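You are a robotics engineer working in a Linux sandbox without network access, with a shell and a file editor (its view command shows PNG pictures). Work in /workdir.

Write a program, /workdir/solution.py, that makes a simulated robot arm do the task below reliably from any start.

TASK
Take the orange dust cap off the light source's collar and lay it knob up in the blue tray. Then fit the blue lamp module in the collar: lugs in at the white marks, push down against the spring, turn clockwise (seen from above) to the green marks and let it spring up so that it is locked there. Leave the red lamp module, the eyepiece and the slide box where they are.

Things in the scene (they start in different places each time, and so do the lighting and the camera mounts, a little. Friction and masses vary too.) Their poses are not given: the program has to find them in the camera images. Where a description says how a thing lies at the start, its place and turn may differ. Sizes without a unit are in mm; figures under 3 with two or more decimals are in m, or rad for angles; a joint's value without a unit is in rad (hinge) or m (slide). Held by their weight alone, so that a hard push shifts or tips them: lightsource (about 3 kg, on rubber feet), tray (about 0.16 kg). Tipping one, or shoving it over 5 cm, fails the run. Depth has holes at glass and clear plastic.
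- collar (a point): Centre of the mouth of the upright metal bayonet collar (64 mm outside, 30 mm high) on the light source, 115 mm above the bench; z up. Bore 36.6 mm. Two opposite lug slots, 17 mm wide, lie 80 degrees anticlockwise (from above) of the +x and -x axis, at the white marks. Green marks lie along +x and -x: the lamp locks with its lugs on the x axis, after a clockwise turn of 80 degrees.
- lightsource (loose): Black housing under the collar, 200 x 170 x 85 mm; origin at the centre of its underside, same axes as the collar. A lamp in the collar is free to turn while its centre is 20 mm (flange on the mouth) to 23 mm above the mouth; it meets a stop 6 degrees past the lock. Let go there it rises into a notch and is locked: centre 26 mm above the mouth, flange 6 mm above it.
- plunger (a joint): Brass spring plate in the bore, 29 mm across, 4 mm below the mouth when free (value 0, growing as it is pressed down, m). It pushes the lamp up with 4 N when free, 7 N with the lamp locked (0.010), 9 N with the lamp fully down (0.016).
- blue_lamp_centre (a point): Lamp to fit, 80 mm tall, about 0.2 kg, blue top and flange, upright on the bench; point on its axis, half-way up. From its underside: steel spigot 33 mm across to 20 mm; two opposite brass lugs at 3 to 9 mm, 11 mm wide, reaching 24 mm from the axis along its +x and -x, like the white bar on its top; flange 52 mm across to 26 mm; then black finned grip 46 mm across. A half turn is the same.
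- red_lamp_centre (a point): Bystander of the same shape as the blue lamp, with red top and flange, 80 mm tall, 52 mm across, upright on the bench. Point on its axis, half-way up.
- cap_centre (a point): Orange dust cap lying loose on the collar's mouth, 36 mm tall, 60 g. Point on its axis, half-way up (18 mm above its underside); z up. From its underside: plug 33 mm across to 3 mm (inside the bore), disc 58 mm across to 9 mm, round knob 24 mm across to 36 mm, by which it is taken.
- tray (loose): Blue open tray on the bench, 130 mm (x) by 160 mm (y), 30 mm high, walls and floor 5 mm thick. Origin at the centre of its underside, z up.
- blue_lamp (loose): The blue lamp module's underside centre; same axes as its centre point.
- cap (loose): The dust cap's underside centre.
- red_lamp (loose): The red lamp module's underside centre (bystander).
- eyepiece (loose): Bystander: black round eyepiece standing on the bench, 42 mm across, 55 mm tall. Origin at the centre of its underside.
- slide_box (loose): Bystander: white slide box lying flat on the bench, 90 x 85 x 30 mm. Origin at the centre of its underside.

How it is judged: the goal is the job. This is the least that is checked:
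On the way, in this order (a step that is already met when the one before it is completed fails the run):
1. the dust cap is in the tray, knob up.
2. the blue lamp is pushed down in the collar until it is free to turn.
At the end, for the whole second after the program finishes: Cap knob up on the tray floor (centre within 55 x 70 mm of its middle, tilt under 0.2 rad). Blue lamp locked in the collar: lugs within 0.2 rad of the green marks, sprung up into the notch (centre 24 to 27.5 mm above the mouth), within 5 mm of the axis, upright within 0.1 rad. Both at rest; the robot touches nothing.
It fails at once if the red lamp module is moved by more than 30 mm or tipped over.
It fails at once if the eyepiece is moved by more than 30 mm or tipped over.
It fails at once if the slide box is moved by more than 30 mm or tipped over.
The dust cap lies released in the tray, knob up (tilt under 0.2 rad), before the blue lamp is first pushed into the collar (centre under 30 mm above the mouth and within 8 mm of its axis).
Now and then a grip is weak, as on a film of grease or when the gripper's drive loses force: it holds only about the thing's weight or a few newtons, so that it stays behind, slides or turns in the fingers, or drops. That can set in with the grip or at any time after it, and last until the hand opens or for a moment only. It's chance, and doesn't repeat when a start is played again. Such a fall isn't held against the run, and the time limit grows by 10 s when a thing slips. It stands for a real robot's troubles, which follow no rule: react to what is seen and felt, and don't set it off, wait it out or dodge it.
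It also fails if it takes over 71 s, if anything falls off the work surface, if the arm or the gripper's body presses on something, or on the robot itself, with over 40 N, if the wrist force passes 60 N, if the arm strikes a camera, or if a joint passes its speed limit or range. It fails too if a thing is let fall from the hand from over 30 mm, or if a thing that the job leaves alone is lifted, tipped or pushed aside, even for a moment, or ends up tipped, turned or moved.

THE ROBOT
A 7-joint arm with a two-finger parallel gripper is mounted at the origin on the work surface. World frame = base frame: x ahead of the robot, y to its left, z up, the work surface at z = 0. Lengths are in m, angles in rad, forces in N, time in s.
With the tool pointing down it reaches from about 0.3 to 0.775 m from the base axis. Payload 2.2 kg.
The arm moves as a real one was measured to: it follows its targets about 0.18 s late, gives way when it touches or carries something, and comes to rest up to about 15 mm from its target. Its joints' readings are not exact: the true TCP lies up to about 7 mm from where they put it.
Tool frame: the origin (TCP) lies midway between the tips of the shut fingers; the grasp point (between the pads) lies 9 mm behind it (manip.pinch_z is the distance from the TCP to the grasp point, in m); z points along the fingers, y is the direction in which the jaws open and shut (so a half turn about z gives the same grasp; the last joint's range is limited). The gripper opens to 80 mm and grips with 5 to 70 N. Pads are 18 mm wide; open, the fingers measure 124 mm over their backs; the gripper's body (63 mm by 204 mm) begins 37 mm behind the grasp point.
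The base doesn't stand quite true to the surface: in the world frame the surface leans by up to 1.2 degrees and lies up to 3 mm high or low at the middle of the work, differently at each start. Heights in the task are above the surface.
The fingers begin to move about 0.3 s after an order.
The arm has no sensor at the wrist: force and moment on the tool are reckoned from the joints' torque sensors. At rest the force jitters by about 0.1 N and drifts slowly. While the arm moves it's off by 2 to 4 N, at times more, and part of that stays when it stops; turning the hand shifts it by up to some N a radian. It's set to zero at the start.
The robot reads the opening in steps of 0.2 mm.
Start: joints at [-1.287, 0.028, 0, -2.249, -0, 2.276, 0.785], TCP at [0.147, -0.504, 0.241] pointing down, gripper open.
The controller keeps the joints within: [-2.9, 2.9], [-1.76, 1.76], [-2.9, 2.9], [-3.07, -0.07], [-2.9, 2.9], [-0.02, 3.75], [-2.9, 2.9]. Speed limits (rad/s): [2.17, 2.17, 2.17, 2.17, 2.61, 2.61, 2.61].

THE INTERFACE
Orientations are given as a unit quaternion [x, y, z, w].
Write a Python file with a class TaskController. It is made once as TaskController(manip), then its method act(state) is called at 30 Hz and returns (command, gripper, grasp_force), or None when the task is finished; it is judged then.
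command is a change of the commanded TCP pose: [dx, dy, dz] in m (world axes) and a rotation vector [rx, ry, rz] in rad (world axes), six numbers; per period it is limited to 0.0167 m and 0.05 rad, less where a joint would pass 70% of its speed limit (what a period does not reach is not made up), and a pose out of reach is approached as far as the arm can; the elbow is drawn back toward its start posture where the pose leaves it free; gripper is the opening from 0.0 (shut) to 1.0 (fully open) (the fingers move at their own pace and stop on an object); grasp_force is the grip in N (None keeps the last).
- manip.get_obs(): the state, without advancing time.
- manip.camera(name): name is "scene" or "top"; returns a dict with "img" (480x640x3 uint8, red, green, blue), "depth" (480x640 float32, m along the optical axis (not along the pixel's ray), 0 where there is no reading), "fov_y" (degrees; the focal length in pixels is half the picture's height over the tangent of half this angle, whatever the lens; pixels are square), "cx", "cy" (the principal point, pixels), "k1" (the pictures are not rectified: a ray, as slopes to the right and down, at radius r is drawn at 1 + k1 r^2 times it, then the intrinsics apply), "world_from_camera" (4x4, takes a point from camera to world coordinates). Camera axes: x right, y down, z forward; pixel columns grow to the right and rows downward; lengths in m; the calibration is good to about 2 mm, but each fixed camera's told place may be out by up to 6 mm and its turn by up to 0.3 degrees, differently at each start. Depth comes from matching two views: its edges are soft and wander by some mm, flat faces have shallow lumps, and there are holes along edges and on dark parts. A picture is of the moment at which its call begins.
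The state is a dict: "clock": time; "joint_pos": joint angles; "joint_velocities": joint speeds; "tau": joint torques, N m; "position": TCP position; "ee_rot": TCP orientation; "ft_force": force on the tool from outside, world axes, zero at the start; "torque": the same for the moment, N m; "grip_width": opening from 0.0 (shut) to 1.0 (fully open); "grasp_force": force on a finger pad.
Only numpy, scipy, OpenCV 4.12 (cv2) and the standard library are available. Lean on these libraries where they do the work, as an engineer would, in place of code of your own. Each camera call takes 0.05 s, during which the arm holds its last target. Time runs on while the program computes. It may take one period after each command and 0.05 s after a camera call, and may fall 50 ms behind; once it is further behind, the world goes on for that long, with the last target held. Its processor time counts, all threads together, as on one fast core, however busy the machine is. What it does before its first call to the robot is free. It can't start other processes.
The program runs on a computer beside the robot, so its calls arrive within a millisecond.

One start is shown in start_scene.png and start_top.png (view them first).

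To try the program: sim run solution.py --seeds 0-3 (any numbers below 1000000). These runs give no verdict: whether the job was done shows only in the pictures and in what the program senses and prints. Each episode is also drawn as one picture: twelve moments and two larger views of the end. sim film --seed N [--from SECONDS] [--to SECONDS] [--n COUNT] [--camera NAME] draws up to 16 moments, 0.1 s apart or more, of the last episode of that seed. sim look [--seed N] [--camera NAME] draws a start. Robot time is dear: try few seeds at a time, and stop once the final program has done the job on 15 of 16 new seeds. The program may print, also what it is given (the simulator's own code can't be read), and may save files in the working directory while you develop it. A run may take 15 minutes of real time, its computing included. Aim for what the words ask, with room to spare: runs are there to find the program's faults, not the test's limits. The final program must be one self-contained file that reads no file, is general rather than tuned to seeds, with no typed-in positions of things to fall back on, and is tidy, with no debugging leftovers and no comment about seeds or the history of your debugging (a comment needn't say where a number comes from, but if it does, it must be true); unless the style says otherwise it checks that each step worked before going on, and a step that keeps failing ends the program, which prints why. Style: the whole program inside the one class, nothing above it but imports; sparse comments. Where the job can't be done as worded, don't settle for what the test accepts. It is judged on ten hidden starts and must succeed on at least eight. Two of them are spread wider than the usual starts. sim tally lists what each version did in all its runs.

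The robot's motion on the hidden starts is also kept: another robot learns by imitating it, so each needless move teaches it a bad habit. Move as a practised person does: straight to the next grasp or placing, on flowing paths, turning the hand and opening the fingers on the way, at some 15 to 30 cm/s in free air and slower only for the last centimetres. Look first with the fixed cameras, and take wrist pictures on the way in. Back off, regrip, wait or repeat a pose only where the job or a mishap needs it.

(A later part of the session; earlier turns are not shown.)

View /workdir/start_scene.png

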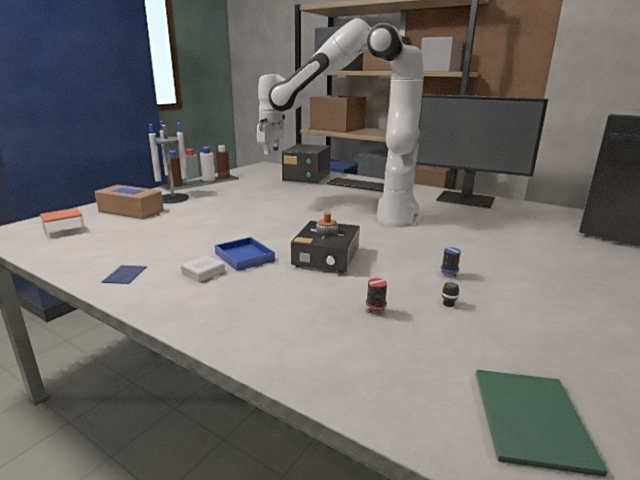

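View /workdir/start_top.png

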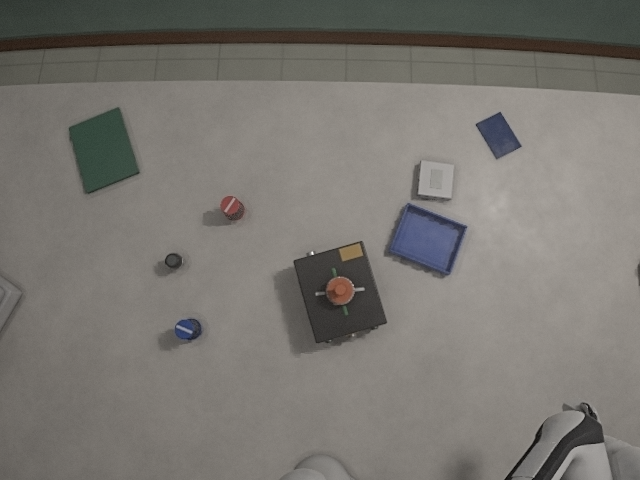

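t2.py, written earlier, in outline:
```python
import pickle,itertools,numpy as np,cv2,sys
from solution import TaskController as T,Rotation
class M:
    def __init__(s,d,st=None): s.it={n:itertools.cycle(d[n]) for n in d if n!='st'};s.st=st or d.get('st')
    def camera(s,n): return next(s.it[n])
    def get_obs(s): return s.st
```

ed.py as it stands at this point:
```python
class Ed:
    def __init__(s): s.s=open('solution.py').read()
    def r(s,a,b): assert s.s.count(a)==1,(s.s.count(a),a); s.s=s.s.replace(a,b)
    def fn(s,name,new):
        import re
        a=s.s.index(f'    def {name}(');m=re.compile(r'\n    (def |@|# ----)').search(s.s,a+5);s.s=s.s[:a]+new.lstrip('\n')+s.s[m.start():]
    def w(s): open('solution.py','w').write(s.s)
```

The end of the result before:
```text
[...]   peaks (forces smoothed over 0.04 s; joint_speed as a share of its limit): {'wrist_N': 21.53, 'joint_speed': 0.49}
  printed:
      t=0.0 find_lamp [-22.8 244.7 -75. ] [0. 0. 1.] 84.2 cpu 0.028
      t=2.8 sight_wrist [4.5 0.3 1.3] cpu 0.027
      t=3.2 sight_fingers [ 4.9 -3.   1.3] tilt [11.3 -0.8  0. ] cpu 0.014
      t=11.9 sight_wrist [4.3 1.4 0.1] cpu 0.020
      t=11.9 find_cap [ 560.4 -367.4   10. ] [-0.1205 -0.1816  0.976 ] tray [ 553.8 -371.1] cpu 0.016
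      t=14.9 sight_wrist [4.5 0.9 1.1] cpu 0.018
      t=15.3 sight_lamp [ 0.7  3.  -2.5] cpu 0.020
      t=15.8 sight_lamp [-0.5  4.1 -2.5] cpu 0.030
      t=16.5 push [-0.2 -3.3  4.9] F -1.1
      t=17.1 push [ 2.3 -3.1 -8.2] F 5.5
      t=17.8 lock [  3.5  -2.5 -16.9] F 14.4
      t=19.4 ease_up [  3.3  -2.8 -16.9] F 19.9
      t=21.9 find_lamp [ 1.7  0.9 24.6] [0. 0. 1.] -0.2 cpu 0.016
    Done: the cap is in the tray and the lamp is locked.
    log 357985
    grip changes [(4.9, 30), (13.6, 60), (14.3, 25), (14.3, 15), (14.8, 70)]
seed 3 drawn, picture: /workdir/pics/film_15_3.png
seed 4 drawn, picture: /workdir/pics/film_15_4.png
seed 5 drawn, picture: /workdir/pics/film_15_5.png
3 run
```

```bash
cd /workdir; cat > cal_tail.py <<'E'
def job(s):
    v=s.shoot('top',2);s.collar,s.lock_yaw=s.find_collar(v);s.register_scene_camera();s.start_servo(v['bench']);s.opening=.055
    for xy in[(.5,-.4),(.4,-.15),(.7,-.1),(.65,.2),(.42,.15),(.5,.42)]:
        p=np.r_[xy,.19];yield from s.move([p],s.bearing(s.cams['scene']['pose'][:3,3]-p),gentle=False);yield from s.wait(.4)
        s.shoot('top');s.shoot('scene',2)
TaskController.job=job
E
cat solution.py dev_tail.py cal_tail.py > dev.py; sim run dev.py --seeds 6-7 | grep -E "log|ran|Err"
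cat > t5.py <<'E'
from t2 import *
for k in sys.argv[1:]:
    log,pics,m=pickle.load(open(f'data/r{k}.pkl','rb'))
    p=T(M({'top':[x[2] for x in pics[:2]],'scene':[x[2] for x in pics[2:4]]},pics[0][1]));v=p.shoot('top',2);p.collar,p.lock_yaw=p.find_collar(v);p.register_scene_camera();p.start_servo(v['bench']);p.width=.055
    print(k,p.collar)
    for i in range(4,22,3):
        p.tilt=None;p.manip=M({'top':[pics[i][2]]},pics[i][1]);p.sight_wrist();sh=p.shift.copy();o=[]
        for j in(1,2):
            p.manip=M({'scene':[pics[i+j][2]]},pics[i+j][1]);p.tilt=None;p.shift=sh.copy();p.sight_fingers();o.append(p.shift[:2]*1e3)
        p.tilt=None;s=p.shoot('scene');pos,rot=p.hand_in_bench(s['state']);b=pos-sh+rot.apply([0,0,-.23]);tw,ac=p.sight_axes(s,b[:2])
        r=p.by_depth(s,p.near_side(s,b[:2],.042,b[2]+np.arange(-.02,.02,.002)))
        print(pos[:2],'cover',sh*1e3,'fingers',*o,'diff',sh[:2]*1e3-np.mean(o,0),'link6 rng %.1f'%(r*1e3))
E
python3 t5.py 402396 332850
```

```text
seed 6: ran (15.07 s)
    log 402396
seed 7: ran (15.07 s)
    log 332850
402396 [0.58 0.09]
[ 0.5 -0.4] cover [ 4.13 -3.55 -3.08] fingers [ 2.16 -4.28] [ 3.24 -3.47] diff [1.43 0.32] link6 rng 2.1
[ 0.4  -0.15] cover [ 5.02 -0.82 -2.37] fingers [ 3.86 -1.98] [ 5.94 -0.67] diff [0.12 0.51] link6 rng 1.2
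[ 0.7 -0.1] cover [ 6.58 -0.59 -1.49] fingers [ 5.62 -4.15] [ 5.45 -4.44] diff [1.04 3.71] link6 rng 4.0
[0.65 0.2 ] cover [6.72 2.4  0.03] fingers [ 9.84 -0.65] [ 9.86 -0.2 ] diff [-3.13  2.83] link6 rng 5.0
[0.42 0.15] cover [ 5.48  3.21 -1.12] fingers [8.25 2.43] [8.99 2.84] diff [-3.14  0.58] link6 rng 3.7
[0.5  0.42] cover [6.22 5.93 0.04] fingers [10.49  2.62] [11.52  2.7 ] diff [-4.79  3.26] link6 rng 4.1
332850 [0.51 0.01]
[ 0.5 -0.4] cover [ 4.39 -1.18  3.2 ] fingers [ 5.51 -1.75] [ 4.72 -2.41] diff [-0.72  0.9 ] link6 rng 2.8
[ 0.4  -0.15] cover [5.31 0.59 3.4 ] fingers [ 4.43 -1.94] [ 3.91 -2.17] diff [1.14 2.64] link6 rng 3.5
[ 0.7 -0.1] cover [5.67 0.96 3.77] fingers [ 6.04 -1.92] [ 6.07 -1.89] diff [-0.39  2.86] link6 rng 2.6
[0.65 0.2 ] cover [6.18 3.16 3.59] fingers [ 5.43 -0.71] [ 6.06 -0.42] diff [0.43 3.73] link6 rng 6.6
[0.42 0.15] cover [5.53 3.89 3.97] fingers [4.91 0.51] [5.07 0.46] diff [0.54 3.41] link6 rng 5.9
[0.5  0.42] cover [5.77 5.76 3.24] fingers [5.23 1.22] [5.64 1.29] diff [0.33 4.51] link6 rng 6.8
```

```bash
cd /workdir; python3 - <<'E'
from ed import Ed
e=Ed()
e.r('''COVER_CENTRE, COVER_SLOPE, COVER_RADIUS = np.array([0.003, 0.0, -0.2943]), 0.2, 0.0335''','''COVER_CENTRE, COVER_SLOPE, COVER_RADIUS, COVER_BULGE = np.array([0.0035, 0.002, -0.2903]), 0.2, 0.0337, 0.004''')
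e.r('rise = (face - centre) @ axes[2]','rise = (face - centre) @ axes[2] + self.COVER_BULGE')
e.r('if left < 0.12 and view','if left < 0.09 and view')
e.r('left < 0.11 and not','left < 0.08 and not')
e.w()
E
cat > fault_tail.py <<'E'
def fault(s,r):
    c,g,f=r;m=s.mem;t=s.state['clock']
    def once(k,cond,dur):
        if k in FAULT and k not in m and cond: m[k]=t;print('  INJECT',k,'t=%.1f'%t)
        return k in m and t<m[k]+dur
    d=np.linalg.norm(s.pose[:2]-s.collar)
    if once('cap','put' in s.stack and d>FAULT.get('cap',0),.7): g=.8
    if once('lamp','carry_to_collar' in s.stack and s.pose[2]>FAULT.get('lamp',0),.7): g=1.
    if 'release' in s.stack and 'weak' in m: m['weak']=-99
    if once('weak',FAULT.get('weak') in s.stack,30): f=5.
    return c,g,f
TaskController.fault=fault
_sl=TaskController.sight_lamp
TaskController.sight_lamp=lambda s,h:_sl(s,h)+FAULT.get('off',0)
_pl=TaskController.plan_lamp_grasp
def pl(s,v,l):
    a,b=_pl(s,v,l);print('  plan',a,b);k=0 if 'lug' in s.mem else FAULT.get('lug',0);s.mem['lug']=1;return a,b+k
TaskController.plan_lamp_grasp=pl
spy('fit_solid',lambda s,r:np.round(s.dbg,1))
E
cat > fr.sh <<'E'
(cat solution.py dev_tail.py fault_tail.py; echo "FAULT=dict($2)") > dev.py; sim run dev.py --seeds $1 | grep -v "sight_wrist"
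E
sh fr.sh 8 "cap=.05,off=np.array([.004,.002,0])"; sh fr.sh 9 "lamp=.13"
```

```text
seed 8: ran (26.68 s)
  peaks (forces smoothed over 0.04 s; joint_speed as a share of its limit): {'wrist_N': 8.08, 'joint_speed': 0.39}
  printed:
      t=0.0 find_lamp [ 63.3 210.7 -75. ] [0. 0. 1.] 16.5 cpu 0.028
      t=3.2 sight_fingers [4.2 1.5 1.3] tilt [5.2 4.  0. ] cpu 0.014
      INJECT cap t=5.4
      t=7.0 find_cap None cpu 0.004
      t=9.5 fit_solid [2.] cpu 0.008
      t=9.5 find_cap [ 480.1 -117.9   26.3] [-0.5178  0.2097  0.8294] tray [ 386.1 -208.6] cpu 0.012
      t=9.9 fit_solid [3.1] cpu 0.008
      t=9.9 find_cap [ 483.7 -124.6   20.1] [0.134  0.112  0.9846] tray [ 386.1 -208.6] cpu 0.012
      t=15.6 fit_solid [2.2] cpu 0.008
      t=15.6 find_cap [ 476.9 -121.8   26.9] [0.0243 0.2655 0.9638] tray [ 386.1 -208.6] cpu 0.012
      t=20.4 fit_solid [3.2] cpu 0.008
      t=20.4 find_cap [ 481.4 -122.    26. ] [0.0164 0.0497 0.9986] tray [ 386.1 -208.6] cpu 0.012
      t=25.3 fit_solid [2.6] cpu 0.008
      t=25.3 find_cap [ 487.8 -131.    26.1] [-0.1188  0.1626  0.9795] tray [ 386.1 -208.6] cpu 0.016
    Stopped: the dust cap could not be laid in the tray.
    log 388174
    grip changes [(4.9, 30), (5.7, 0), (13.6, 27)]
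seed 8 drawn, picture: /workdir/pics/film_18_8.png
1 run
seed 9: ran (37.66 s, 0.07 s of it while the program computed)
  peaks (forces smoothed over 0.04 s; joint_speed as a share of its limit): {'wrist_N': 22.64, 'joint_speed': 0.74}
  printed:
      t=0.0 find_lamp [ 33.6 459.7 -75. ] [0. 0. 1.] -62.2 cpu 0.024
      t=2.6 sight_fingers [-2.1 -5.1  0.2] tilt [1.4 2.4 0. ] cpu 0.016
      plan [0.5743 0.3317 0.048  1.4238 0.    ] -0.659648868440836
      t=10.5 fit_solid [2.3] cpu 0.008
      t=10.5 find_cap [ 467.8 -412.9   13.2] [0.1481 0.1773 0.9729] tray [ 467.8 -410. ] cpu 0.012
      INJECT lamp t=12.6
      t=14.2 fit_solid [4.1 1.7 2.2 1.4 1.5 1.4 1.8] cpu 0.071
      t=14.2 find_lamp [ -5.7 422.2 -49.7] [-0.9939  0.0969 -0.0524] None cpu 0.091
      t=14.7 fit_solid [4.2 1.8 4.4 1.1 1.2 1.1 1.8] cpu 0.068
      t=14.7 find_lamp [ -1.  420.5 -49.1] [-0.9932  0.097  -0.0649] None cpu 0.084
      t=24.9 find_lamp [ 31.9 461.8 -75. ] [0. 0. 1.] -15.3 cpu 0.012
      plan [0.5725 0.3338 0.048  1.8779 0.    ] -1.4776907644209087
      t=29.8 sight_lamp [-0.4  1.  -1. ] cpu 0.019
      t=30.3 sight_lamp [-3.4  0.9 -1. ] cpu 0.020
      t=30.9 push [1.7 0.9 4.7] F -1.6
      t=31.5 push [ 3.6  0.3 -7.9] F 3.6
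      t=32.1 lock [  3.9  -0.1 -20. ] F 14.1
      t=33.7 ease_up [  3.1  -2.3 -19.8] F 16.3
      t=36.2 find_lamp [ 1.8  0.6 27.2] [0. 0. 1.] 0.7 cpu 0.016
    Done: the cap is in the tray and the lamp is locked.
    log 374770
    grip changes [(4.0, 30), (12.1, 60), (12.9, 0), (18.8, 60), (27.4, 60)]
seed 9 drawn, picture: /workdir/pics/film_19_9.png
1 run
```

View /workdir/pics/film_18_8.png

View /workdir/pics/film_19_9.png

```bash
cd /workdir; cp data/r388174.pkl data/rcapdrop8.pkl; cp data/r374770.pkl data/rlampdrop9.pkl; cat > t6.py <<'E'
from t2 import *
def views(k):
    log,pics,m=pickle.load(open(f'data/r{k}.pkl','rb'))
    p=T(M({'top':[x[2] for x in pics[:2]],'scene':[x[2] for x in pics[2:4]]},pics[0][1]));p.first_view=v=p.shoot('top',2);p.collar,p.lock_yaw=p.find_collar(v);p.tray,p.tray_yaw=p.find_tray(v);p.register_scene_camera()
    for n,st,im in pics[4:]:
        if n=='top': p.manip=M({n:[im]},st);yield p,p.shoot('top')
if __name__=='__main__':
  r=[]
  for k in sys.argv[1:]:
    for p,v in views(k):
        c=p.find_cap(v)
        if c is None or c['base'][2]>.1: continue
        g=p.over(p.grid(.045)+c['base'][:2],.02);h=np.nan_to_num(p.sample(v,g,'pts')[...,2])
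        print(k,v['state']['clock'],c['base']*1e3,c['axis'],np.array(p.dbg),p.in_tray(c))
        r.append(cv2.resize(np.vstack([np.uint8(p.sample(v,g))[...,::-1],cv2.applyColorMap(np.uint8(np.clip(h/.055*255,0,255)),cv2.COLORMAP_TURBO)]),None,fx=2,fy=2))
  r+=[r[0]*0]*(-len(r)%9);cv2.imwrite('pics/z.png',np.vstack([np.hstack(r[i:i+9]) for i in range(0,len(r),9)]))
E
python3 t6.py capdrop8 lampdrop9 363349 357985 >/dev/null
```

View /workdir/pics/z.png

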